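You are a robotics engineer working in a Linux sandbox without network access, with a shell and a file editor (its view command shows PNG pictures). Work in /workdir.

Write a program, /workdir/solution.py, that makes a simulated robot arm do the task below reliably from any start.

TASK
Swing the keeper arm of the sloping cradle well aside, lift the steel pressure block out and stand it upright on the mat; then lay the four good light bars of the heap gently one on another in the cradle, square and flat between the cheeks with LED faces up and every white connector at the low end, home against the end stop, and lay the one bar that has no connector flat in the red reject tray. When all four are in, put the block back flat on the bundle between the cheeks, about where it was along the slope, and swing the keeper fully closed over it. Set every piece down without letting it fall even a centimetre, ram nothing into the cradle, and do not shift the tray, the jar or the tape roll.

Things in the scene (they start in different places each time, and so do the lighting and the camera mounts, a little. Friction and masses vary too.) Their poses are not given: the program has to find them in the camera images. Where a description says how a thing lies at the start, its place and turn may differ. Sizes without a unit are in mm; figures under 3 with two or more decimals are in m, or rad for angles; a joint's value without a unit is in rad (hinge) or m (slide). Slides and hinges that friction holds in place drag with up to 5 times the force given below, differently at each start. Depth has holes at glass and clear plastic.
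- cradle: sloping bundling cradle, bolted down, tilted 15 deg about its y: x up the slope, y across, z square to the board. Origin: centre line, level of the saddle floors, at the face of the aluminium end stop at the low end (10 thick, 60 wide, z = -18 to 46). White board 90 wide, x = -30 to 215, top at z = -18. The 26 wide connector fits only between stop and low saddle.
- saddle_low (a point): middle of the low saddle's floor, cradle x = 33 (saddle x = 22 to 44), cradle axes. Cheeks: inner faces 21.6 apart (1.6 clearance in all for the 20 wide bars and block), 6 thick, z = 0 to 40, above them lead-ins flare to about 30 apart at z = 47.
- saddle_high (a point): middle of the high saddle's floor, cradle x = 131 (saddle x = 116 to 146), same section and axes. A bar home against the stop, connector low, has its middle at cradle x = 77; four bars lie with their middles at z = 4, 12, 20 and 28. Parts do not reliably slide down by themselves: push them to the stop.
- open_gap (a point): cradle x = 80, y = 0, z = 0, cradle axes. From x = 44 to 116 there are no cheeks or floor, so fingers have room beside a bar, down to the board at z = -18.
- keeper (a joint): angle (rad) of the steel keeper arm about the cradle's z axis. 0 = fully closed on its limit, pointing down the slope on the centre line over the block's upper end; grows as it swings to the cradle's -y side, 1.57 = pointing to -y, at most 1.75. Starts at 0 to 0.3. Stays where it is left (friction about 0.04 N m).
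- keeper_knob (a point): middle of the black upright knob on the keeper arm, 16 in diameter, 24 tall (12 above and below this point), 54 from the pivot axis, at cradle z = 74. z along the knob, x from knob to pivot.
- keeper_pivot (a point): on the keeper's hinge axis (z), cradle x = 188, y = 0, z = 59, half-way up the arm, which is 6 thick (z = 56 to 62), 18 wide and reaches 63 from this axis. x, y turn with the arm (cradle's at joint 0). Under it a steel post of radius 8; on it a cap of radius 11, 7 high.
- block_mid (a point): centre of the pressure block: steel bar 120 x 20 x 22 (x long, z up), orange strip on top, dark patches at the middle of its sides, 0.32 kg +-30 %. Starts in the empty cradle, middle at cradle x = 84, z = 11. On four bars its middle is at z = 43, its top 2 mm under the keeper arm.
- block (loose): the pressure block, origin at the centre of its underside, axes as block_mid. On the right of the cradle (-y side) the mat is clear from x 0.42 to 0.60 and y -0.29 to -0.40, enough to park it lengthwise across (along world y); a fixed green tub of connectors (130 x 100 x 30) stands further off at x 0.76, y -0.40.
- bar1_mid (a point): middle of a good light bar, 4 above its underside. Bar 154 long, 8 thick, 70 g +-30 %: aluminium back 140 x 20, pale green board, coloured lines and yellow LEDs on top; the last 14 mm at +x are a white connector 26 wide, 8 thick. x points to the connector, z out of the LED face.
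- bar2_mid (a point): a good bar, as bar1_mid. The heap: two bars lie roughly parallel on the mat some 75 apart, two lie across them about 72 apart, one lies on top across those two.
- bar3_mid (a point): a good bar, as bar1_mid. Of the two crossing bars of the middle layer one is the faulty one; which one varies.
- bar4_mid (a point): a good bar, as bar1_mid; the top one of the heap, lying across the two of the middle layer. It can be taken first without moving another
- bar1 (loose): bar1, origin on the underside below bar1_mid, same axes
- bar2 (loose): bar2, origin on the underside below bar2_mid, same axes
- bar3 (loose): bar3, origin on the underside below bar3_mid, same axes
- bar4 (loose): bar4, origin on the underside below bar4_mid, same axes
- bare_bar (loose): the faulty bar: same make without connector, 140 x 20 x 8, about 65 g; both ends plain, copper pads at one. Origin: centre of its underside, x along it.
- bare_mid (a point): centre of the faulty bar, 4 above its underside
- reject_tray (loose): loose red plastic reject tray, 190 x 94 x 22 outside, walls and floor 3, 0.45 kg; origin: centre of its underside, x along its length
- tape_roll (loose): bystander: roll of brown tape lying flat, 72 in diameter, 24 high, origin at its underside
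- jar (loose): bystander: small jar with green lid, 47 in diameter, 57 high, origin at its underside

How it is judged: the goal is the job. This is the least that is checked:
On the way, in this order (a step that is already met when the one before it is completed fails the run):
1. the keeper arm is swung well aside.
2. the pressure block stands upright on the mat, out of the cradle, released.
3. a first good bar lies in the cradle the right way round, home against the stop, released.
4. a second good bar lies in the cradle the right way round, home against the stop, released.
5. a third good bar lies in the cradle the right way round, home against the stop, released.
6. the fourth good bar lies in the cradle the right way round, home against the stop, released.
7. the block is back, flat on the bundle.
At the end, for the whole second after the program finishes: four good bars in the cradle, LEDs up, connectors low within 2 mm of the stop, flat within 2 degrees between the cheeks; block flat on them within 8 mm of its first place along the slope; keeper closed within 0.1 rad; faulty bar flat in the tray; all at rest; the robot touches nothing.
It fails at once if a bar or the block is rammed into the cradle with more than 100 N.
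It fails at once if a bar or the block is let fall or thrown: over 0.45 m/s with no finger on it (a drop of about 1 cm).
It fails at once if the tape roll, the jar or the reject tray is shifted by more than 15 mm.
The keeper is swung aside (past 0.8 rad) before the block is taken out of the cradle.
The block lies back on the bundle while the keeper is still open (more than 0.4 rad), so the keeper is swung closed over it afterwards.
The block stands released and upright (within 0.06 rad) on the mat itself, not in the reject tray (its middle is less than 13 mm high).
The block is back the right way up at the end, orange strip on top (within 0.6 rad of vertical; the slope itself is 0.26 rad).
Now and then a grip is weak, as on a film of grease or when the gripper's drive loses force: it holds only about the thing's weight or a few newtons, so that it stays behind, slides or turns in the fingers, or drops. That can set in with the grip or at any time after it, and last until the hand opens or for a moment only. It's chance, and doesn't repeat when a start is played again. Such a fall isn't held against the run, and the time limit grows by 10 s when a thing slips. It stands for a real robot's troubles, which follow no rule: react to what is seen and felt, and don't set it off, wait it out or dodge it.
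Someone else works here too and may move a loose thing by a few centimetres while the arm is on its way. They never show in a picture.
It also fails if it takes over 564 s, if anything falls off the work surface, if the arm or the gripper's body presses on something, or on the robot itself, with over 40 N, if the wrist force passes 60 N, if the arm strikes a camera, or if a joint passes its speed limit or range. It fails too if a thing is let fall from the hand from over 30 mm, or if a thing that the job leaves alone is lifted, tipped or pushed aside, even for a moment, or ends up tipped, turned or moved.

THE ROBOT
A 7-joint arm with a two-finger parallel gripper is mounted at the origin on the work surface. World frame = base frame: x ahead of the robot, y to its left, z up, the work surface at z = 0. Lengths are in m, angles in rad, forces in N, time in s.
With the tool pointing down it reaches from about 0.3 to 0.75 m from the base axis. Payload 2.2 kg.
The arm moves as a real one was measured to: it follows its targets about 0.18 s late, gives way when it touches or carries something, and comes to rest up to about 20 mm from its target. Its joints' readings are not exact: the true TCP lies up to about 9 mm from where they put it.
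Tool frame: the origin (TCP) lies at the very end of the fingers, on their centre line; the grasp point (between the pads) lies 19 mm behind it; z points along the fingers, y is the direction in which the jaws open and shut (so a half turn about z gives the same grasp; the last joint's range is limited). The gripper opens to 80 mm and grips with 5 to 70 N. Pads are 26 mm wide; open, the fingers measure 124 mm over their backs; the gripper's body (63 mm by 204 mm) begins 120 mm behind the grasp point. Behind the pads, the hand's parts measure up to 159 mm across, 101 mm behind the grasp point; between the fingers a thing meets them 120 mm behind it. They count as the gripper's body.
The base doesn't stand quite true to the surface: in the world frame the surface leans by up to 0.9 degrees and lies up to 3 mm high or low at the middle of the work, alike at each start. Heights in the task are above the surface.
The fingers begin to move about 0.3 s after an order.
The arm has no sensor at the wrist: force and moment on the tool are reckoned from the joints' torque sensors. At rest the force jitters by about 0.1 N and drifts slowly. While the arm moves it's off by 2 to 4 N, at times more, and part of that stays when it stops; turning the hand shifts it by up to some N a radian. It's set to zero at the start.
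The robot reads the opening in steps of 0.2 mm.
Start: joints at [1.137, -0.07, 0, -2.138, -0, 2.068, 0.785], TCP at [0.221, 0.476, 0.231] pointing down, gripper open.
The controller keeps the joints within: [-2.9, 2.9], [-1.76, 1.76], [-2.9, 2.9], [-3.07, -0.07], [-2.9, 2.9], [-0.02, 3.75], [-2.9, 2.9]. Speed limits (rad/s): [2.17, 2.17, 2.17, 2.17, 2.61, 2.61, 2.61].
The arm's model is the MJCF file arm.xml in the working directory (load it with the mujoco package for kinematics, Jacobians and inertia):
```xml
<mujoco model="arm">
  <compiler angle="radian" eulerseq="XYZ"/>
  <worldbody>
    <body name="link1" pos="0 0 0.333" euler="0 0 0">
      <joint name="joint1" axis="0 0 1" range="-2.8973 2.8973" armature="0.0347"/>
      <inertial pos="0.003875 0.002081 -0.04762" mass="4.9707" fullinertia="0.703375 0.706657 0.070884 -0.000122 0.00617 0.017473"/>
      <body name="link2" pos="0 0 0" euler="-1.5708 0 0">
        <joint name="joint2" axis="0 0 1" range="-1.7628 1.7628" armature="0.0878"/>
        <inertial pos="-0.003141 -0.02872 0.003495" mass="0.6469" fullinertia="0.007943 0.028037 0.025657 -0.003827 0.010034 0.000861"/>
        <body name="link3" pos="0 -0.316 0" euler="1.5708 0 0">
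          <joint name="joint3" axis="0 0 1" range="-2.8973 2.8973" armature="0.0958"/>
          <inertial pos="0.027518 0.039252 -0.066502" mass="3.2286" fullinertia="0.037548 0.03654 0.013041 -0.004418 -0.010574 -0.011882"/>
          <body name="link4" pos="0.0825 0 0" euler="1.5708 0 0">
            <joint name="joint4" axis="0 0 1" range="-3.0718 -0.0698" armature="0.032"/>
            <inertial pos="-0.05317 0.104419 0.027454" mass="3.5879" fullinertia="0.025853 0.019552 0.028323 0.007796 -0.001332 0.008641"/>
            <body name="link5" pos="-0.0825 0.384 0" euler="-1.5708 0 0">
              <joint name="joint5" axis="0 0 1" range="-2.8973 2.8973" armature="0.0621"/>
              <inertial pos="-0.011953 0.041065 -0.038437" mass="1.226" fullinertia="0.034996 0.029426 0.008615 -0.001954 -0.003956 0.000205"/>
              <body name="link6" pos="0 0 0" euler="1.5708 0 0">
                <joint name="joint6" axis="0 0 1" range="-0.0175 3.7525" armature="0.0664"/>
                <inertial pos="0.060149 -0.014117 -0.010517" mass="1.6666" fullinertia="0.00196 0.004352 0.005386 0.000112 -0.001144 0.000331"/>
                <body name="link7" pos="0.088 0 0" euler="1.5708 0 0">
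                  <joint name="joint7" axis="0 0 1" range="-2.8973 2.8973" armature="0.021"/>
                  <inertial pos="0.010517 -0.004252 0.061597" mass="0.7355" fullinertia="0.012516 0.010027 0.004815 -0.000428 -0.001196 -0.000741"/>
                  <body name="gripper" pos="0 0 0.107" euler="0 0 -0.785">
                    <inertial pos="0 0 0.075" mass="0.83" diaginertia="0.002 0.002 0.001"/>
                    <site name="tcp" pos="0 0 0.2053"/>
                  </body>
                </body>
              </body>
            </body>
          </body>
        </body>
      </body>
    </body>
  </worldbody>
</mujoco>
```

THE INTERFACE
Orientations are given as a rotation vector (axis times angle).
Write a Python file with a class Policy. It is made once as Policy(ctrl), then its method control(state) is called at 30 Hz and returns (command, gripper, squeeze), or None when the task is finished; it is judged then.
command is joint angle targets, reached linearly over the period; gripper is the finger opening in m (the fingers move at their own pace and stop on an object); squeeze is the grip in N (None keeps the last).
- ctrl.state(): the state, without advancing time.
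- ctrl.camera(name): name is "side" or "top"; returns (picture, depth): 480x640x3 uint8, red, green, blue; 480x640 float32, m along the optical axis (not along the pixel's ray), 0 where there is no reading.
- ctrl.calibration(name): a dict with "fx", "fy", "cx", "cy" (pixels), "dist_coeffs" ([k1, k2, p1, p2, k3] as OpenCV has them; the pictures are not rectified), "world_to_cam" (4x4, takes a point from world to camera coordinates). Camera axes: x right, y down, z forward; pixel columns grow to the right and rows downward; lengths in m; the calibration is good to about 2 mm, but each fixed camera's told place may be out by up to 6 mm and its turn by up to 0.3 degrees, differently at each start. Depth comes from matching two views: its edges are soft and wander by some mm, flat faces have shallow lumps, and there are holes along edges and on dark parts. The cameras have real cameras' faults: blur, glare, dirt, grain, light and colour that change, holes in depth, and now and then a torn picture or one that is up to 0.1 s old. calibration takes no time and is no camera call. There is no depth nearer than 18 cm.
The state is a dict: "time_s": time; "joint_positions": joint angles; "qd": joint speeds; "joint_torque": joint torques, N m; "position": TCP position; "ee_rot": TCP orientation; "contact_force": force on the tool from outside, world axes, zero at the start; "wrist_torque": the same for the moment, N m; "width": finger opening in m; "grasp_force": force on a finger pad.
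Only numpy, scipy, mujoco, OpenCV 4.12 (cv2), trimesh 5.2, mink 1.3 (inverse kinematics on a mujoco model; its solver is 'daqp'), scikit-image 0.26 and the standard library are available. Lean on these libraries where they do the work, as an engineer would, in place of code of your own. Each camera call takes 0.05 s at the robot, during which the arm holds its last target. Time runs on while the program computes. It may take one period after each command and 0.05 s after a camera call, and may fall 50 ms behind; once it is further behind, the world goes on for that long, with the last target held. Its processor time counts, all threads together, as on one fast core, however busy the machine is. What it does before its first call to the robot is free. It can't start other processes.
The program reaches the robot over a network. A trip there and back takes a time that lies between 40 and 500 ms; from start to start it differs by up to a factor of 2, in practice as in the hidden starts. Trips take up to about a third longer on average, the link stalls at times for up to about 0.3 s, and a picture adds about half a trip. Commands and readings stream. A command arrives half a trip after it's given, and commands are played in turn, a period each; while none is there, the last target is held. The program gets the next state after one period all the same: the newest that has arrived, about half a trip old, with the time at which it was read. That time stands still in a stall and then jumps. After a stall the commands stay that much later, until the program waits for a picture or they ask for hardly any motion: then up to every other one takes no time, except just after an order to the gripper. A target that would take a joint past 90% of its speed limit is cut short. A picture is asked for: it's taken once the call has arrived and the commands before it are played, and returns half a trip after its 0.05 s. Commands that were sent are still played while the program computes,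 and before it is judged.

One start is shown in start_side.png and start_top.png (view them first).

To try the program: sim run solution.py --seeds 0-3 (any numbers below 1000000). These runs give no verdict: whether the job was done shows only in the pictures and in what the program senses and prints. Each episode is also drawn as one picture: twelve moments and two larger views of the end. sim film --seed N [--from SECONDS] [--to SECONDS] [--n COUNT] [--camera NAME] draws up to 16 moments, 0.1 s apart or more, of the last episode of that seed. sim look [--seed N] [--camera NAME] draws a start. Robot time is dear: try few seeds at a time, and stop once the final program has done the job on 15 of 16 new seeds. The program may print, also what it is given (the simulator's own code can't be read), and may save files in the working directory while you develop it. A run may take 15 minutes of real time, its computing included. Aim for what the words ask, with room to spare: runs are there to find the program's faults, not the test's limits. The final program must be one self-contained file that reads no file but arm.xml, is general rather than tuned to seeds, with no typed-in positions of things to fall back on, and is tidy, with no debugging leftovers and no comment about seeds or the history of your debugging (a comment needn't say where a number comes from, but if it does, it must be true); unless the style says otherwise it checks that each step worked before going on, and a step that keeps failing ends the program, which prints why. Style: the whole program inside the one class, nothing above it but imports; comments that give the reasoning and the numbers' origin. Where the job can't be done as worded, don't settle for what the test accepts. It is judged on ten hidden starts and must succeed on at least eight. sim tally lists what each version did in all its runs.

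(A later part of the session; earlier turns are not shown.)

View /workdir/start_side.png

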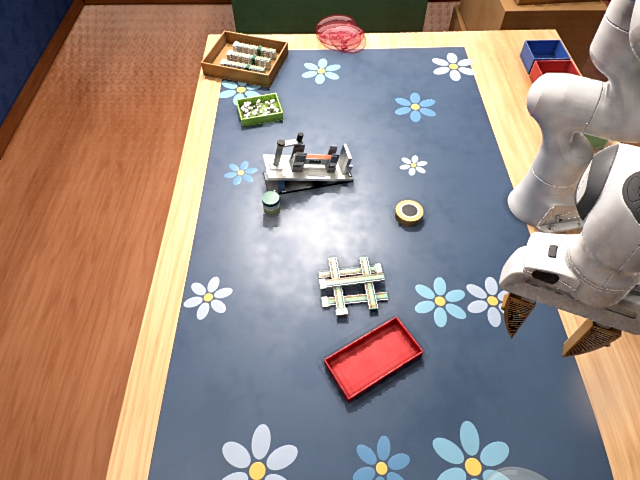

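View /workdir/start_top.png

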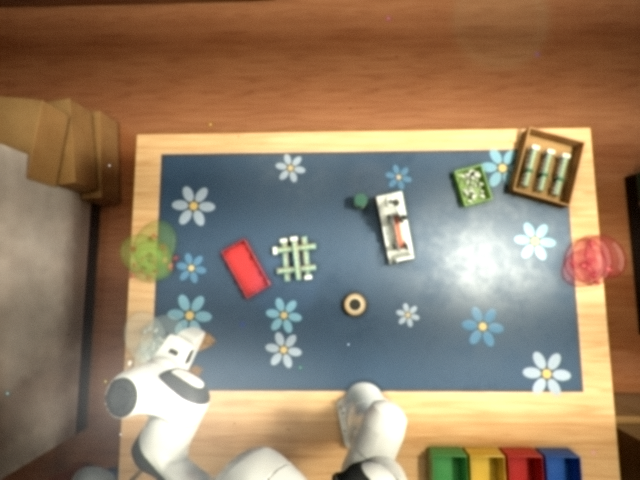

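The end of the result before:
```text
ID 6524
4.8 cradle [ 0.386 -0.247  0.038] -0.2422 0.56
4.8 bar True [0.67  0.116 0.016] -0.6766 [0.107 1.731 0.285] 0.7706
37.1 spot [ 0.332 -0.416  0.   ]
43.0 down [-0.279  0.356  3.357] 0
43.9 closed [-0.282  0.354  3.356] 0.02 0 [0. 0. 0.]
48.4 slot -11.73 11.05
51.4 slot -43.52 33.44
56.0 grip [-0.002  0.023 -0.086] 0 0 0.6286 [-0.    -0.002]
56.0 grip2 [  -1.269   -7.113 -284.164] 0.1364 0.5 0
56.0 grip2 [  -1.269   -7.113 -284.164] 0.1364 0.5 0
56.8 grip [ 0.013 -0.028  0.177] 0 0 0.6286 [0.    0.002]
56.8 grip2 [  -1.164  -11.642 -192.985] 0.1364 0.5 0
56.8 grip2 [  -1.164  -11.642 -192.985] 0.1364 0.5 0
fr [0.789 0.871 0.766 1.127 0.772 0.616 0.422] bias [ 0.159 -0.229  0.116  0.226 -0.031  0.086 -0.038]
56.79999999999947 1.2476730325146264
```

```bash
cd /workdir; python - <<'E'
from dev.ed import *
sub('dev/p_job.py',('''        for k, (swing, speed) in enumerate(((across, 0.025), (turn, 0.025))):
            centre, felt = self.pose.copy(), []
            for _ in itertools.chain(self.glide((centre + swing, speed)), self.glide((centre - swing, speed)),
                                     self.glide((centre, speed)), self.rest()):
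''','''        for k, swing in enumerate((across, turn)):
            felt = []
            for _ in self.sway(swing):
'''),("            self.pose = centre\n",""),
("    def feel_slot(",'''    def sway(self, swing):
        centre = self.pose
        for pose in centre + swing, centre - swing, centre:
            yield from self.glide((pose, 0.03))
            yield from self.hold(0.25, self.slid)
        yield from self.rest()

    def feel_slot('''))
E
sh dev/build.sh; time sim run dbg.py --seeds 0-1 | grep -v ' face '
```

```text
seed 0: stopped at 150.05 s: the program stopped with an error, or used up its computing time (150.05 s, 2.38 s of it while the program computed)
  peaks (forces smoothed over 0.04 s; joint_speed as a share of its limit): {'wrist_N': 7.4, 'joint_speed': 0.57}
  printed:
    Traceback (most recent call last):
      File "/workdir/dbg.py", line 1097, in control
        pickle.dump(('st', dict(st, ref=s.pose.copy(), act=s.reached(), cmd=s.command, qref=s.q, open=s.opening, tag=s.tag, fr=s.friction, bias=s.bias)), s.f)
        ~~~~~~~~~~~^^^^^^^^^^^^^^^^^^^^^^^^^^^^^^^^^^^^^^^^^^^^^^^^^^^^^^^^^^^^^^^^^^^^^^^^^^^^^^^^^^^^^^^^^^^^^^^^^^^^^^^^^^^^^^^^^^^^^^^^^^^^^^^^^^^^^^^^^^^
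    OSError: [Errno 27] File too large
    ID 6524
    3.8 cradle [ 0.386 -0.247  0.037] -0.2424 0.4375
    3.8 bar True [0.67  0.116 0.016] -0.6769 [0.119 1.669 0.285] 0.7706
    12.8 fingers [0.011 0.004] 1
    12.8 kin [-8.521 -0.099 -2.901 -0.786  1.928  2.137  1.183  0.558 -1.328  0.13  -0.699] [-0.059 -0.003  0.012]
    21.5 fingers [0.    0.002] 1
    21.5 kin [-8.556  0.843 -4.882  2.336  0.076  1.257  1.036  0.295 -1.703 -0.125 -1.117] [-0.089  0.071  0.036 -0.122 -0.009  0.004]
    32.3 fingers [-0.001  0.001] 1
    32.3 kin [-5.929 -0.269 -5.017  1.049 -3.482  2.984  1.65   1.6   -4.667 -0.03  -2.191] [ 0.011  0.274 -0.379  0.226  0.337 -0.623  0.064  0.241 -0.318]
    36.4 fingers [-0.     0.002] 1
    36.4 kin [-4.068 -0.045 -4.946  0.913 -5.667  3.73   1.907  0.722 -7.381  2.743 -3.211] [-0.087  0.142 -0.004  0.828  0.326  0.083 -0.233 -1.299  0.05   0.031 -0.298]
    36.4 keeper 0.2057
    46.4 keeper hand [179.571 -52.766  66.658] [-3.952  0.289 -0.455]
    52.9 keeper 1.368
    52.9 spot [ 0.516 -0.136  0.   ]
    58.5 down [-0.094  0.563  2.923] 0
    59.6 closed [-0.137  0.508  2.916] 0.01775 50 [ 1.238 -2.535  1.208]
    64.5 slot -1.523 0.5327
    68.2 slot -22.88 23.53
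    72.4 grip [-0.904 -0.535 -3.212] 1 1 0.6286 [0.011 0.151]
    81.6 lowered False [ 0.653 -0.137 -0.579] [ 2.465  4.089 -0.376]
    88.9 stack [[-17.1, -14.0, -14.6, -16.6, 38.5], [-1.7, -16.6, -16.2, -15.8, 22.7]]
    88.9 bar True [0.67  0.116 0.016] -0.6764 [-0.048  1.658  0.276] 0.7615
    93.4 hover [-0.185  0.396  2.525] 0.7647 0.9167 0.7798
    96.0 down [-0.858  0.436  0.77 ] 0
    97.1 closed [-0.859  0.438  0.771] 0.01739 30 [-5.851 -1.588 -0.506]
    103.4 grip [-0.117  0.498  1.701] 0.9079 1 0.7451 [ 0.03 -0.8 ]
    105.0 above [-3.982 -0.078 54.454] [-2.429  3.615 -1.895]
    109.3 lowered False [-4.402  0.198  1.12 ] [-1.067  3.304  2.22 ]
    111.2 pushed 3 [1.366 0.317 1.027] [-4.835  2.708  3.532] 30
    112.0 pushed 7 [1.762 0.223 0.877] [-8.598  3.176  3.852] 30
    118.8 stack [[5.1, 7.0, 9.0, 5.6, 36.6], [12.5, 9.5, 10.0, 10.1, 21.4]]
    118.8 bar False [0.69  0.091 0.008] -2.357 [ 1.438 -0.035 -0.035] 0.8878
    123.3 hover [ 0.17  -0.113  2.487] 0.9125 1 0.8163
    125.9 down [-0.261 -0.538  0.828] 0
    127.0 closed [-0.26  -0.537  0.828] 0.01739 30 [ 0.469 -0.336 -0.452]
    132.4 tray [-0.216  0.142  0.512] 1 0.8019
    136.3 lowered False [-0.311  0.098  0.142] [-0.694  2.382  0.23 ]
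    143.5 stack [[2.7, 4.4, 6.9, 6.5, 35.8], [14.9, 9.7, 8.2, 9.6, 25.1]]
    143.5 bar True [0.645 0.144 0.008] 0.7354 [0.432 0.304 1.463] 0.8482
    147.6 hover [ 0.113 -0.16   1.241] 0.8737 1 0.8407
    Exception ignored in: <_io.BufferedWriter name='data/run_6524.pkl'>
    OSError: [Errno 27] File too large
seed 1: stopped at 162.55 s: the program stopped with an error, or used up its computing time (162.55 s, 2.69 s of it while the program computed)
  peaks (forces smoothed over 0.04 s; joint_speed as a share of its limit): {'wrist_N': 7.78, 'joint_speed': 0.65}
  printed:
    Traceback (most recent call last):
      File "/workdir/dbg.py", line 1101, in control
        s.tag0 = s.tag; pickle.dump(('ctx', {n: c.pose for n, c in s.cams.items()}, getattr(s, 'cradle', None)), s.f); s.f.flush()
                                                                                                                       ~~~~~~~~~^^
    OSError: [Errno 27] File too large
    ID 6069
    4.6 cradle [ 0.535 -0.15   0.037] 0.2284 0.5415
    4.6 bar True [0.633 0.073 0.016] -0.3108 [0.083 1.47  0.313] 0.7658
    14.6 fingers [0.009 0.004] 1
    14.6 kin [-7.277  0.58  -2.973 -0.659  1.953  1.906  1.076  0.513 -1.204  0.11  -0.604] [-0.053 -0.005  0.011]
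    23.4 fingers [-0.     0.002] 1
    23.4 kin [-5.958  1.54  -4.7    3.758 -0.847  1.967  1.662  0.27  -2.301 -0.693 -2.187] [-0.321  0.348  0.316 -0.539  0.049 -0.145]
    34.7 fingers [-0.001  0.002] 0.98
    34.7 kin [-3.289  1.107 -4.888  1.597 -5.083  3.072  2.666  1.081 -5.177 -0.152 -4.027] [-0.216  0.536  0.378  0.027 -0.18  -0.98   0.094  0.183 -0.476]
    39.0 fingers [0.001 0.002] 1
    39.0 kin [-2.456  1.543 -4.856  1.158 -5.655  3.511  2.103  0.155 -6.83   3.386 -4.956] [-0.004  0.966  0.853  0.545 -0.109 -0.348 -0.721 -1.754 -0.103 -0.056 -0.347]
    39.0 keeper 0.2864
    50.0 keeper hand [181.027 -53.906  66.895] [-1.023  1.392  1.558]
    57.6 keeper 1.401
    57.6 spot [ 0.452 -0.352  0.   ]
    63.4 down [0.179 0.912 2.79 ] 0
    64.6 closed [-0.044  0.239  2.887] 0.01775 49.98 [-2.764  0.118  1.198]
    69.4 slot -1.636 0.4016
    73.1 slot -26.08 21.86
    76.7 grip [-0.701 -0.127 -8.491] 1 1 0.5278 [0.024 0.13 ]
    84.8 lowered False [ 0.728  0.764 -0.653] [ 2.039  0.525 -1.517]
    92.8 stack [[16.0, -16.4, -15.2, -15.5, 35.5], [-2.2, -16.3, -16.2, -16.3, 13.2]]
    92.8 bar True [0.633 0.073 0.016] -0.3075 [0.408 1.641 0.322] 0.8018
    97.2 hover [-0.263  0.134 -2.166] 0.8081 1 0.8919
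    99.8 down [-0.591  0.878  0.828] 0
    101.1 closed [-0.589  0.876  0.827] 0.01739 29.99 [ 0.42   4.511 -0.137]
    107.5 grip [ -1.347   1.214 -11.22 ] 0.863 0.9231 0.7019 [ 0.01 -0.58]
    110.2 above [-4.251  0.325 55.098] [ 2.945  0.904 -0.98 ]
    114.6 lowered False [-4.044 -0.077  1.429] [ 3.5   -0.316  4.228]
    116.5 pushed 3 [1.083 0.332 1.309] [ 0.226 -1.632  4.203] 29.99
    117.5 pushed 7 [1.625 0.352 1.182] [-3.445 -3.963  5.173] 29.99
    125.1 stack [[19.5, 6.9, 5.4, 6.0, 35.0], [10.5, 10.4, 8.2, 7.8, 22.6]]
    125.1 bar True [0.589 0.08  0.008] 1.272 [0.334 0.291 1.7  ] 0.8438
    130.1 hover [-0.443 -1.026 -0.634] 0.8406 1 0.7188
    132.9 down [0.419 0.452 0.873] 0
    134.2 closed [0.419 0.452 0.874] 0.01739 30 [-2.374  3.719 -0.556]
    140.2 grip [-2.479  0.711 -4.546] 0.9041 0.9231 0.7019 [ 0.003 -0.647]
    143.0 above [-4.268  0.283 47.041] [ 1.854 -0.081 -1.087]
    147.0 lowered False [-3.954 -0.067  1.391] [ 3.059 -1.785  3.335]
    148.9 pushed 3 [1.39  0.298 1.267] [ 2.518 -1.109  2.494] 30
    149.9 pushed 7 [1.693 0.288 1.153] [-1.68  -0.887  2.748] 30
    157.6 stack [[20.2, 4.7, 11.4, 14.9, 34.5], [13.9, 19.4, 17.7, 15.2, 24.4]]
    157.6 bar False [0.663 0.061 0.008] -1.698 [ 1.388 -0.067 -0.107] 0.8333
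    162.3 hover [-0.141 -0.637 -0.951] 0.7971 1 0.8214
    Traceback (most recent call last):
      File "/workdir/dbg.py", line 1095, in control
        try: r = super().control(st)
                 ~~~~~~~~~~~~~~~^^^^
      File "/workdir/dbg.py", line 1065, in control
        next(self.steps)
        ~~~~^^^^^^^^^^^^
      File "/workdir/dbg.py", line 1047, in job
        rejected = yield from self.attempt(self.bar_to_tray(bar, self.find_tray(scene)))
                   ^^^^^^^^^^^^^^^^^^^^^^^^^^^^^^^^^^^^^^^^^^^^^^^^^^^^^^^^^^^^^^^^^^^^^
      File "/workdir/dbg.py", line 967, in attempt
        yield from step
      File "/workdir/dbg.py", line 992, in bar_to_tray
        yield from self.pick(bar)
      File "/workdir/dbg.py", line 823, in pick
        yield from self.grasp(piece, yaw)
      File "/workdir/dbg.py", line 802, in grasp
        self.note("hover", fit.x * 1000, fit.support, fit.end_support, fit.seen, fit=fit, view=side)
        ~~~~~~~~~^^^^^^^^^^^^^^^^^^^^^^^^^^^^^^^^^^^^^^^^^^^^^^^^^^^^^^^^^^^^^^^^^^^^^^^^^^^^^^^^^^^
      File "/workdir/dbg.py", line 1093, in note
        pickle.dump(('fit', name, s.state['time_s'], fit.dbg, view.rgb.astype(np.uint8)), s.f)
        ~~~~~~~~~~~^^^^^^^^^^^^^^^^^^^^^^^^^^^^^^^^^^^^^^^^^^^^^^^^^^^^^^^^^^^^^^^^^^^^^^^^^^^
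    OSError: [Errno 27] File too large
    
    fr [0.74  0.971 0.563 0.985 0.875 0.574 0.486] bias [-0.408 -0.107 -0.087  0.153 -0.06  -0.082  0.026]
    Exception ignored in: <_io.BufferedWriter name='data/run_6069.pkl'>
    OSError: [Errno 27] File too large
seed 0 drawn, picture: /workdir/pics/film_9_0.png
seed 1 drawn, picture: /workdir/pics/film_9_1.png
2 run

real	3m39.725s
user	0m0.061s
sys	0m0.016s
```

```bash
cd /workdir; cat > dev/src.py <<'E'
import itertools
from types import SimpleNamespace

import cv2
import mink
import mujoco
import numpy as np
from scipy import ndimage
from scipy.optimize import least_squares
from scipy.spatial.transform import Rotation


class Policy:
    """Bundles four light bars in the sloping cradle.

    The job is a generator, job(), that control() advances by one period at a time.

    Everything is placed in one world: the side camera's, levelled to the mat. The top camera is registered to it,
    and the arm's kinematics are fitted to it by touching the mat in that camera's view. Things are found in
    height maps and then placed closely by fitting their known outlines to the sharper side picture. What is finer
    than the cameras can tell (the slot's middle, the floor, the end stop) is felt.

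    Lengths are in m, except the arguments of lattice(), which are in mm as in the task's description.
    """

    RATE = 30
    SLOPE = np.radians(15)
    LAYER = 0.008  # a bar's thickness
    GRID = (0.24, -0.52, 0.002, 300, 550)  # height maps: first x, first y, cell, rows, columns
    FLIP = np.diag([1.0, -1, -1, 1])  # from the tool's frame to one whose z points away from the work

    # The arm is a spring and damper on each joint plus one on the flange, with dry friction in the joints.
    # The figures are rounded from a fit to a recording of this arm following sine waves in free air.
    JOINT_K, HAND_K = np.array([40, 30, 50, 25, 35, 25, 10.0]), np.repeat([400, 15.0], 3)
    JOINT_D, HAND_D = np.array([4, 6, 5, 5, 3, 2, 1.0]), np.repeat([37, 2.0], 3)
    FRICTION = np.array([0.72, 1.1, 0.65, 0.95, 0.77, 0.53, 0.46])  # N m
    SAG = 2.4  # N on the flange that the arm's own gravity compensation misses

    class Setback(Exception):
        """A step did not work out. It is tried again; outside attempt() it ends the program."""

    def __init__(self, ctrl):
        self.ctrl, self.state = ctrl, ctrl.state()
        self.cams = {name: self.camera_model(name) for name in ("side", "top")}

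        self.model = mujoco.MjModel.from_xml_path("arm.xml")
        self.data = mujoco.MjData(self.model)
        self.ik = mink.Configuration(self.model)
        elbow_up = mink.PostureTask(self.model, cost=[0, 0, 0.02, 0, 0, 0, 0], gain=0.03)
        elbow_up.set_target(np.zeros(7))
        self.ik_tasks = [mink.FrameTask("tcp", "site", 1.0, 1.0), elbow_up]
        self.ik_limits = [mink.ConfigurationLimit(self.model, min_distance_from_limits=0.08)]

        # Where the arm is wanted, and what is fed forward to get it there.
        self.q = self.command = np.array(self.state["joint_positions"])
        self.pose = self.pose_at(self.hand(), yaw=self.q[0] + 0.785 - self.q[6])
        self.speed, self.slid = np.zeros(7), np.zeros(7)
        self.friction, self.bias = self.FRICTION.copy(), np.zeros(7)
        self.load, self.push = 0.0, np.zeros(3)
        self.lag = 0.6  # s from a command to the reading that shows it; measured at the start
        self.opening, self.squeeze = 0.08, 20
        self.forces = [np.zeros(3)] * 4

        self.cradle = None  # the cradle's frame as the cameras see it
        self.slot = None  # the same frame as the hand feels it
        self.block_x = 0.084  # the block's first place along the slope
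        self.tidy = None  # height map of the last time that all was well in the cradle
        self.scene = None  # the last survey
        self.held = None  # the piece in the fingers
        self.doubted = None  # where the last look before a grasp failed to find the piece
        self.steps = self.job()

    def control(self, state):
        self.state = state
        try:
            next(self.steps)
        except StopIteration:
            print("Done.")
            return None
        except self.Setback as setback:
            print(f"Giving up: {setback}.")
            return None
        return self.command, self.opening, self.squeeze

    # ------------------------------------------------------------------ the job

    def job(self):
        self.first_look()
        yield from self.calibrate()
        yield from self.set_keeper(1.5, 0.3)
        yield from self.take_block_out()
        yield from self.sort_bars()
        yield from self.put_block_back()
        yield from self.set_keeper(0.0, 0.07)
        if not self.block_is_back():
            raise self.Setback("the block was disturbed by closing the keeper")

    def attempt(self, step):
        """Runs a step, frees the hand if it goes wrong, and surveys the outcome. Says whether it ran through."""
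        worked = True
        try:
            yield from step
        except self.Setback as setback:
            print(f"At {self.state['time_s']:.0f} s: {setback}.")
            worked = False
            yield from self.free_hand()
        yield from self.survey()
        return worked

    def free_hand(self):
        """A piece that is still held is laid on the mat, where it can be seen and taken afresh."""
        try:
            yield from self.rest()
            self.adopt_pose()
            if self.held:
                spot = self.free_spot(self.pose, 0.1)
                yield from self.lay_down(self.frame(spot, self.heading(self.cradle)), 0.05)
                return
        except self.Setback:
            if self.held:
                raise
            yield from self.rest()
        yield from self.release()

    def set_keeper(self, goal, tolerance):
        for _ in range(4):
            yield from self.attempt(self.swing_keeper(self.find_keeper(), goal))
            if abs(self.find_keeper() - goal) < tolerance:
                return
        raise self.Setback("the keeper will not swing to where it should")

    def take_block_out(self):
        for _ in range(4):
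            if self.lies_in_slot(0.022):
                block = self.block(self.cradle @ self.frame((self.block_x, 0, 0)), in_cradle=True)
            else:
                block = self.find_block() or self.stray(self.block(None))
            if block is None:
                raise self.Setback("the block is not to be seen, or not upright")
            yield from self.attempt(self.block_to_mat(block))
            if self.lies_in_slot(-0.018) and self.find_block():
                self.tidy = self.scene.from_above
                return
        raise self.Setback("the block will not come out onto the mat")

    def sort_bars(self):
        """Always the highest free bar: the good ones into the cradle, the bare one into the tray."""
        seated, rejected, setbacks, bar = 0, False, 0, None
        while seated < 4 or not rejected:
            top = self.LAYER * (seated + 1)
            if setbacks > 8:
                raise self.Setback("the bars keep going wrong")
            # The bar of a step that went wrong may have stayed in the cradle, neatly or askew.
            if bar and bar.good and self.lies_in_slot(top):
                step = self.push_home_again(seated)
            else:
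                bar = (bar and self.stray(bar)) or self.find_bar(seated < 4, not rejected) or self.bar_in_tray(rejected)
                if bar is None:
                    setbacks += 3
                    print("No bar is to be seen lying free with its LEDs up.")
                    yield from self.survey()
                    continue
                step = self.bar_to_cradle(bar, seated) if bar.good else self.bar_to_tray(bar)
            worked = yield from self.attempt(step)
            if bar.good and worked and self.lies_in_slot(top):
                seated, bar, self.tidy = seated + 1, None, self.scene.from_above
            elif not bar.good and self.bare_bar_is_rejected():
                rejected, bar = True, None
            else:
                setbacks += 1

    def put_block_back(self):
        for _ in range(4):
            block = self.find_block() or self.block_on_bundle() or self.stray(self.block(None))
            if block is None:
                raise self.Setback("the block is not to be seen, or not upright")
            yield from self.attempt(self.block_to_cradle(block))
            if self.block_is_back():
                return
        raise self.Setback("the block will not go back on the bundle")

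    # ------------------------------------------------------------------ the steps

    def swing_keeper(self, angle, goal):
        """Cages the knob loosely between the fingers and carries it round, the hand turning with it."""
        def at(angle, lift=0.0):
            # The tips run 5 mm above the keeper's arm.
            return self.pose_at(self.cradle @ self.knob_place(angle), (0, 0, lift - 0.007),
                                self.heading(self.cradle) + angle)

        self.opening = 0.04
        yield from self.travel(at(angle, 0.032), 0.2)
        yield from self.settle(0.0015)
        if (yield from self.glide((at(angle), 0.03), until=self.touching)):
            raise self.Setback("a finger came down on the keeper")
        yield from self.jaws(0.019, 10)
        yield from self.glide(*[(at(a), 0.03) for a in np.linspace(angle, goal, 8)[1:]], until=self.pressed(14))
        if goal < 0.1:
            # The hinge drags with up to 3.7 N at the knob, which holds the soft arm back; 8 N take it to the limit.
            yield from self.lean(8 * self.cradle[:3, 1], 0.7)
        yield from self.rest()
        self.note("keeper hand", self.apply(np.linalg.inv(self.cradle), self.hand()[:3, 3]) * 1000, self.force())  # DEV
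        yield from self.release(0.04)

    def block_to_mat(self, block):
        spot = self.free_spot((0.45, -0.35), 0.09)  # as near as may be to the strip that the task keeps clear
        self.note("spot", spot)  # DEV
        first_time = self.slot is None and self.lies_in_slot(0.022)
        yield from self.grasp(block, self.heading(self.cradle) if first_time else None)
        if first_time:
            yield from self.feel_slot()
            yield from self.show_over_cradle(self.slot @ self.frame((self.block_x, 0, 0)))
            self.block_x += np.clip(self.piece_in(self.slot)[0] - self.block_x, -0.004, 0.004)
        sunk = yield from self.lay_down(self.frame(spot, np.pi / 2), 0.03)
        if first_time and abs(sunk) < 0.0025:
            # The block came off the slot's floor, so meeting the mat early or late tells that floor's height.
            self.slot = self.slot @ self.frame((0, 0, 0.0004 - sunk))

    def feel_slot(self):
        """With the block held between the cheeks, finds the middle of its play across and in turn.

        The slot has 0.8 mm to spare on either side, which is less than the cameras can tell.
        """
        yield from self.glide((self.backed_off(0.027), 0.03))
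        middle = []
        # Against the arm's springs these swings press with about 5 N and 0.8 N m.
        for k, swing in enumerate((np.r_[self.cradle[:3, 1] * 0.011, 0, 0, 0], np.r_[0, 0, 0, 0, 0, 0.04])):
            felt = []
            for _ in self.sway(swing):
                hand = np.linalg.inv(self.cradle) @ self.hand()
                felt.append((hand[1, 3], np.arctan(hand[1, 0] / hand[0, 0]))[k])
                yield
            self.note("slot", min(felt) * 1000, max(felt) * 1000)  # DEV
            middle.append((min(felt) + max(felt)) / 2)
        pivot = self.frame((0.082, 0, 0))  # half-way between the saddles
        self.slot = self.cradle @ pivot @ self.frame((0, middle[0], 0), middle[1]) @ np.linalg.inv(pivot)
        yield from self.glide((self.carrying(self.slot, (self.block_x, 0, 0.055)), 0.03))

    def block_to_cradle(self, block):
        yield from self.grasp(block)
        yield from self.put_in_slot(self.either_way(self.slot @ self.frame((self.block_x, 0, 4 * self.LAYER))))
        yield from self.release()

    def home(self, layer):
        """The place of a bar in the bundle, connector against the stop."""
        return self.slot @ self.frame((0.077, 0, self.LAYER * layer), np.pi)

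    def bar_to_cradle(self, bar, layer):
        home = self.home(layer)
        yield from self.grasp(bar, self.grasp_yaw(bar.pose, home))
        # The connector fits between stop and saddle from 0 to 8 mm short of home. The stop is felt about 1 mm
        # lower than it is seen, so 3 mm short is the middle of that.
        yield from self.put_in_slot(home, -0.003)
        yield from self.push_home(home, 0.003 - self.piece_in(home)[0])
        if not -0.0015 < self.piece_in(home)[0] < 0.0045:
            raise self.Setback("the bar did not meet the stop where it should")
        yield from self.release()

    def push_home(self, home, distance):
        """Slides the held bar down the slope. It is home when 4 N more move it no further."""
        down_slope, up = home[:3, 0], home[:3, 2]
        self.push = -up
        yield from self.glide((self.pose + np.r_[down_slope * distance, 0, 0, 0], 0.01))
        reached = []
        for newtons in (3, 7):
            yield from self.lean(newtons * down_slope - up, 0.3)
            yield from self.rest()
            reached.append(self.piece_in(home)[0])
            self.note("pushed", newtons, self.piece_in(home) * 1000, home[:3, :3].T @ self.force(), self.state["grasp_force"])  # DEV
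            if reached[-1] > 0.011:
                break
        if reached[-1] > 0.011 or reached[-1] - reached[0] > 0.001:
            yield from self.release()
            raise self.Setback("the fingers slid along the bar")

    def push_home_again(self, layer):
        """For a bar that lies flat in the slot, but was not felt to meet the stop."""
        home = self.home(layer)
        yield from self.grasp(self.bar(home, True, in_cradle=True))
        self.load = 0.0
        yield from self.push_home(home, 0.006)
        yield from self.release()

    def bar_to_tray(self, bar):
        yield from self.grasp(bar)
        for tries_left in (2, 1, 0):
            tray = self.find_tray()
            floor = self.either_way(tray @ self.frame((0, 0, 0.003)))
            yield from self.carry(self.carrying(floor, (0, 0, 0.05)))
            yield from self.settle(0.002, 2)
            # Last look: someone may have moved the tray meanwhile.
            fit = self.fit_tray(self.shoot("side"), tray)
            self.note("tray", fit.x * 1000, fit.support, fit.end_support, fit.seen, fit=fit)  # DEV
            if not tries_left or (fit.support > 0.6 and fit.end_support > 0.4 and np.linalg.norm(fit.x[:2]) < 0.008):
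                break
            yield from self.survey()
        yield from self.lower_onto(floor)
        yield from self.release()

    # ------------------------------------------------------------------ picking and placing

    def bar(self, pose, good, in_cradle=False):
        """Origin in the middle of the underside, connector at +x; `shape` lists the corners of convex parts."""
        shape = ([self.lattice((-77, 63), (-10, 10), (0, 8)), self.lattice((63, 77), (-13, 13), (0, 8))] if good
                 else [self.lattice((-70, 70), (-10, 10), (0, 8))])
        # The tips stay 1 mm above the underside, so that they miss the bar beneath in the cradle.
        return SimpleNamespace(pose=pose, good=good, in_cradle=in_cradle, shape=shape, image=self.paleness,
                               height=self.LAYER, tip_height=0.001, squeeze=30, weight=0.7)

    def block(self, pose, in_cradle=False):
        """Steel shows badly against the mat, so the block is seen by its strip, 110 x 14 mm in pictures."""
        return SimpleNamespace(pose=pose, good=False, in_cradle=in_cradle, image=self.redness,
                               shape=[self.lattice((-55, 55), (-7, 7), (22, 22.2))],
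                               height=0.022, tip_height=0.003, squeeze=50, weight=3.1)

    def grasp_yaw(self, start, target):
        """Of the two ways to grasp a piece, the one that strains the wrist least at its start and its target."""
        def strain(T, turn):
            return np.angle(np.exp(1j * (self.heading(T) + turn - self.easy_yaw(T[:3, 3]))))

        turn = min((0, np.pi), key=lambda turn: max(abs(strain(start, turn)), abs(strain(target, turn))))
        return self.easy_yaw(start[:3, 3]) + strain(start, turn)

    def grasp(self, piece, yaw=None):
        """Closes the fingers on the middle of a piece's sides, where its weight does not turn it."""
        T = piece.pose
        self.opening = 0.04
        yield from self.travel(self.pose_at(T, (0, 0, 0.06), yaw), 0.19)
        yield from self.settle(0.0015)
        if not piece.in_cradle:
            self.last_look(piece)
        yield from self.glide((self.pose_at(T, (0, 0, piece.height + 0.016), yaw), 0.05),
                              (self.pose_at(T, (0, 0, piece.tip_height), yaw), 0.025), until=self.touching)
        yield from self.rest()
        self.note("down", self.apply(np.linalg.inv(T), self.hand()[:3, 3]) * 1000, self.state["grasp_force"])  # DEV
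        if self.apply(np.linalg.inv(T), self.hand()[:3, 3])[2] > piece.tip_height + 0.003:
            raise self.Setback("a finger came down on something")
        if self.touching():  # on what the piece lies on: the tips must not drag on it
            self.adopt_pose()
            yield from self.glide((self.backed_off(0.001), 0.01))
        yield from self.jaws(0.0, piece.squeeze)
        self.note("closed", self.apply(np.linalg.inv(T), self.hand()[:3, 3]) * 1000, self.state["width"], self.state["grasp_force"])  # DEV
        if not 0.014 < self.state["width"] < 0.0225:  # 20 mm read as 17.5, as the fingers bend
            raise self.Setback("the fingers did not close on the piece")
        # The pads centre the piece and square it up, but leave it as it was along and up.
        seen = np.linalg.inv(self.hand()) @ T
        piece.grip = self.frame((seen[0, 3], 0, seen[2, 3]), 0 if seen[0, 0] > 0 else np.pi, np.arcsin(seen[2, 0]))
        self.held, self.load = piece, piece.weight
        self.adopt_pose()

    def last_look(self, piece):
        """Someone may have moved the piece since the survey; but if a fresh survey shows it unmoved, that counts."""
        place = piece.pose[:3, 3]
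        if self.doubted is not None and np.linalg.norm(place - self.doubted) < 0.003:
            return
        fit = self.fit_lying(self.shoot("side"), piece.image, piece.shape, piece.pose)
        self.note("hover", fit.x * 1000, fit.support, fit.end_support, fit.seen, fit=fit)  # DEV
        if fit.support < 0.55 or fit.end_support < 0.4 or np.linalg.norm(fit.x[:2]) > 0.004:
            self.doubted = place
            raise self.Setback("the piece is not where it was seen")

    def carrying(self, T, offset=(0, 0, 0)):
        """The hand pose that puts the held piece at `offset` in the frame T."""
        hand = T @ self.frame(offset) @ np.linalg.inv(self.held.grip)
        pose = self.pose_at(hand)
        if self.tool_frame(pose)[:3, 0] @ hand[:3, 0] < 0:
            pose[5] += np.pi
        pose[5] += 2 * np.pi * round((self.easy_yaw(T[:3, 3]) - pose[5]) / (2 * np.pi))
        return pose

    def either_way(self, T):
        """For a piece that may lie either way round: T or its half turn, whichever is easier for the wrist."""
        return min((T, T @ self.frame((0, 0, 0), np.pi)),
                   key=lambda T: abs(self.carrying(T)[5] - self.easy_yaw(T[:3, 3])))

    def piece_in(self, T):
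        """Where the held piece is in the frame T."""
        return self.apply(np.linalg.inv(T), (self.hand() @ self.held.grip)[:3, 3])

    def carry(self, goal):
        """Carries low, so that a piece that slips has not far to fall, but high if the way leads over the cradle.

        A piece comes to the cradle and leaves it sideways, without turning, so that its ends miss the keeper.
        """
        def beside(pose, other):
            here, there = self.apply(np.linalg.inv(self.cradle), [pose[:3], other[:3]])
            if abs(here[0] - 0.08) > 0.03 or abs(here[1]) > 0.02:
                return np.r_[pose[:2], 0.1, pose[3:]]
            return np.r_[self.apply(self.cradle, (here[0], 0.12 * np.sign(there[1]), 0.088)), pose[3:]]

        yield from self.glide((self.backed_off(0.02), 0.04))
        if np.linalg.norm(goal[:2] - self.pose[:2]) < 0.04 and abs(goal[5] - self.pose[5]) < 0.1:
            yield from self.travel(goal, goal[2])
            return
        first, last = beside(self.pose, goal), beside(goal, self.pose)
        tall = self.apply(self.cradle, np.vstack([self.lattice(range(0, 200, 20), (0,), (50,)), (0.188, -0.054, 0.08)]))
        gaps = np.linalg.norm(np.linspace(first[:2], last[:2], 30)[:, None] - tall[:, :2], axis=2)
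        if gaps.min() < 0.1:
            yield from self.travel(goal, 0.205)
        else:
            leaving = first[2] if np.any(first[:2] != self.pose[:2]) else 0.1
            yield from self.travel(goal, leaving, (first, last), descend_from=0.1)

    def show_over_cradle(self, seat):
        """Holds the piece over its seat, where the side camera sees it against the mat, and checks the grip."""
        depth = self.apply(np.linalg.inv(self.slot), seat[:3, 3])[2]
        yield from self.carry(self.carrying(seat, (0, 0, 0.088 - depth)))
        yield from self.settle(0.002, 1)
        if not (self.check_grip() or self.check_grip()):  # a picture may be torn
            raise self.Setback("the piece cannot be made out in the fingers")

    def put_in_slot(self, seat, along=0.0):
        yield from self.show_over_cradle(seat)
        above_lead_ins = 0.055 - self.apply(np.linalg.inv(self.slot), seat[:3, 3])[2]
        yield from self.glide((self.carrying(seat, (along, 0, above_lead_ins)), 0.05))
        yield from self.settle(0.0006)
        self.note("above", self.piece_in(seat) * 1000, seat[:3, :3].T @ self.force())  # DEV
        aims = np.array([(0, 0), (2.5, 0), (-2.5, 0), (0, 1.5), (0, -1.5)]) / 1000
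        yield from self.lower_onto(seat, aims + (along, 0))

    def lay_down(self, T, clearance):
        """Lays the held piece on the mat at T, and tells at what height by the readings it came to rest."""
        T = self.either_way(T)
        yield from self.carry(self.carrying(T, (0, 0, clearance)))
        yield from self.settle(0.002, 2)
        yield from self.lower_onto(T, [(0, 0)] * 3)
        height = self.piece_in(T)[2]
        yield from self.release()
        return height

    def lower_onto(self, T, aims=((0, 0),)):
        """Lowers the held piece until it rests on the xy plane of T. If it catches, tries the next of the aims."""
        for x, y in aims:
            yield from self.glide((self.carrying(T, (x, y, self.piece_in(T)[2])), 0.02))
            # Aiming 3 mm too deep leaves the soft arm pressing with some 3 N. Speeds are low because
            # the arm runs on for the whole lag, at about 1 N per mm, before a catch is known.
            yield from self.glide((self.carrying(T, (x, y, 0.006)), 0.02), (self.carrying(T, (x, y, -0.003)), 0.012),
                                  until=self.pressed(6))
            yield from self.rest()
            self.note("lowered", self.piece_in(T) * 1000, T[:3, :3].T @ self.force())  # DEV
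            self.adopt_pose()
            if self.piece_in(T)[2] < 0.003:
                self.load = 0.0
                return
            yield from self.glide((self.backed_off(0.007), 0.02))
            yield from self.rest()
        raise self.Setback("the piece keeps catching on its way down")

    def release(self, opening=0.036):
        self.adopt_pose()
        self.held, self.load = None, 0.0
        yield from self.jaws(opening)
        yield from self.glide((self.backed_off(0.045), 0.08))

    # ------------------------------------------------------------------ hand and eye

    def first_look(self):
        start = self.ctrl.state()["time_s"]
        side, top = self.shoot("side", 3), self.shoot("top", 3)
        self.lag = 0.7 * (self.state["time_s"] - start) / 6  # a picture takes about one and a half trips
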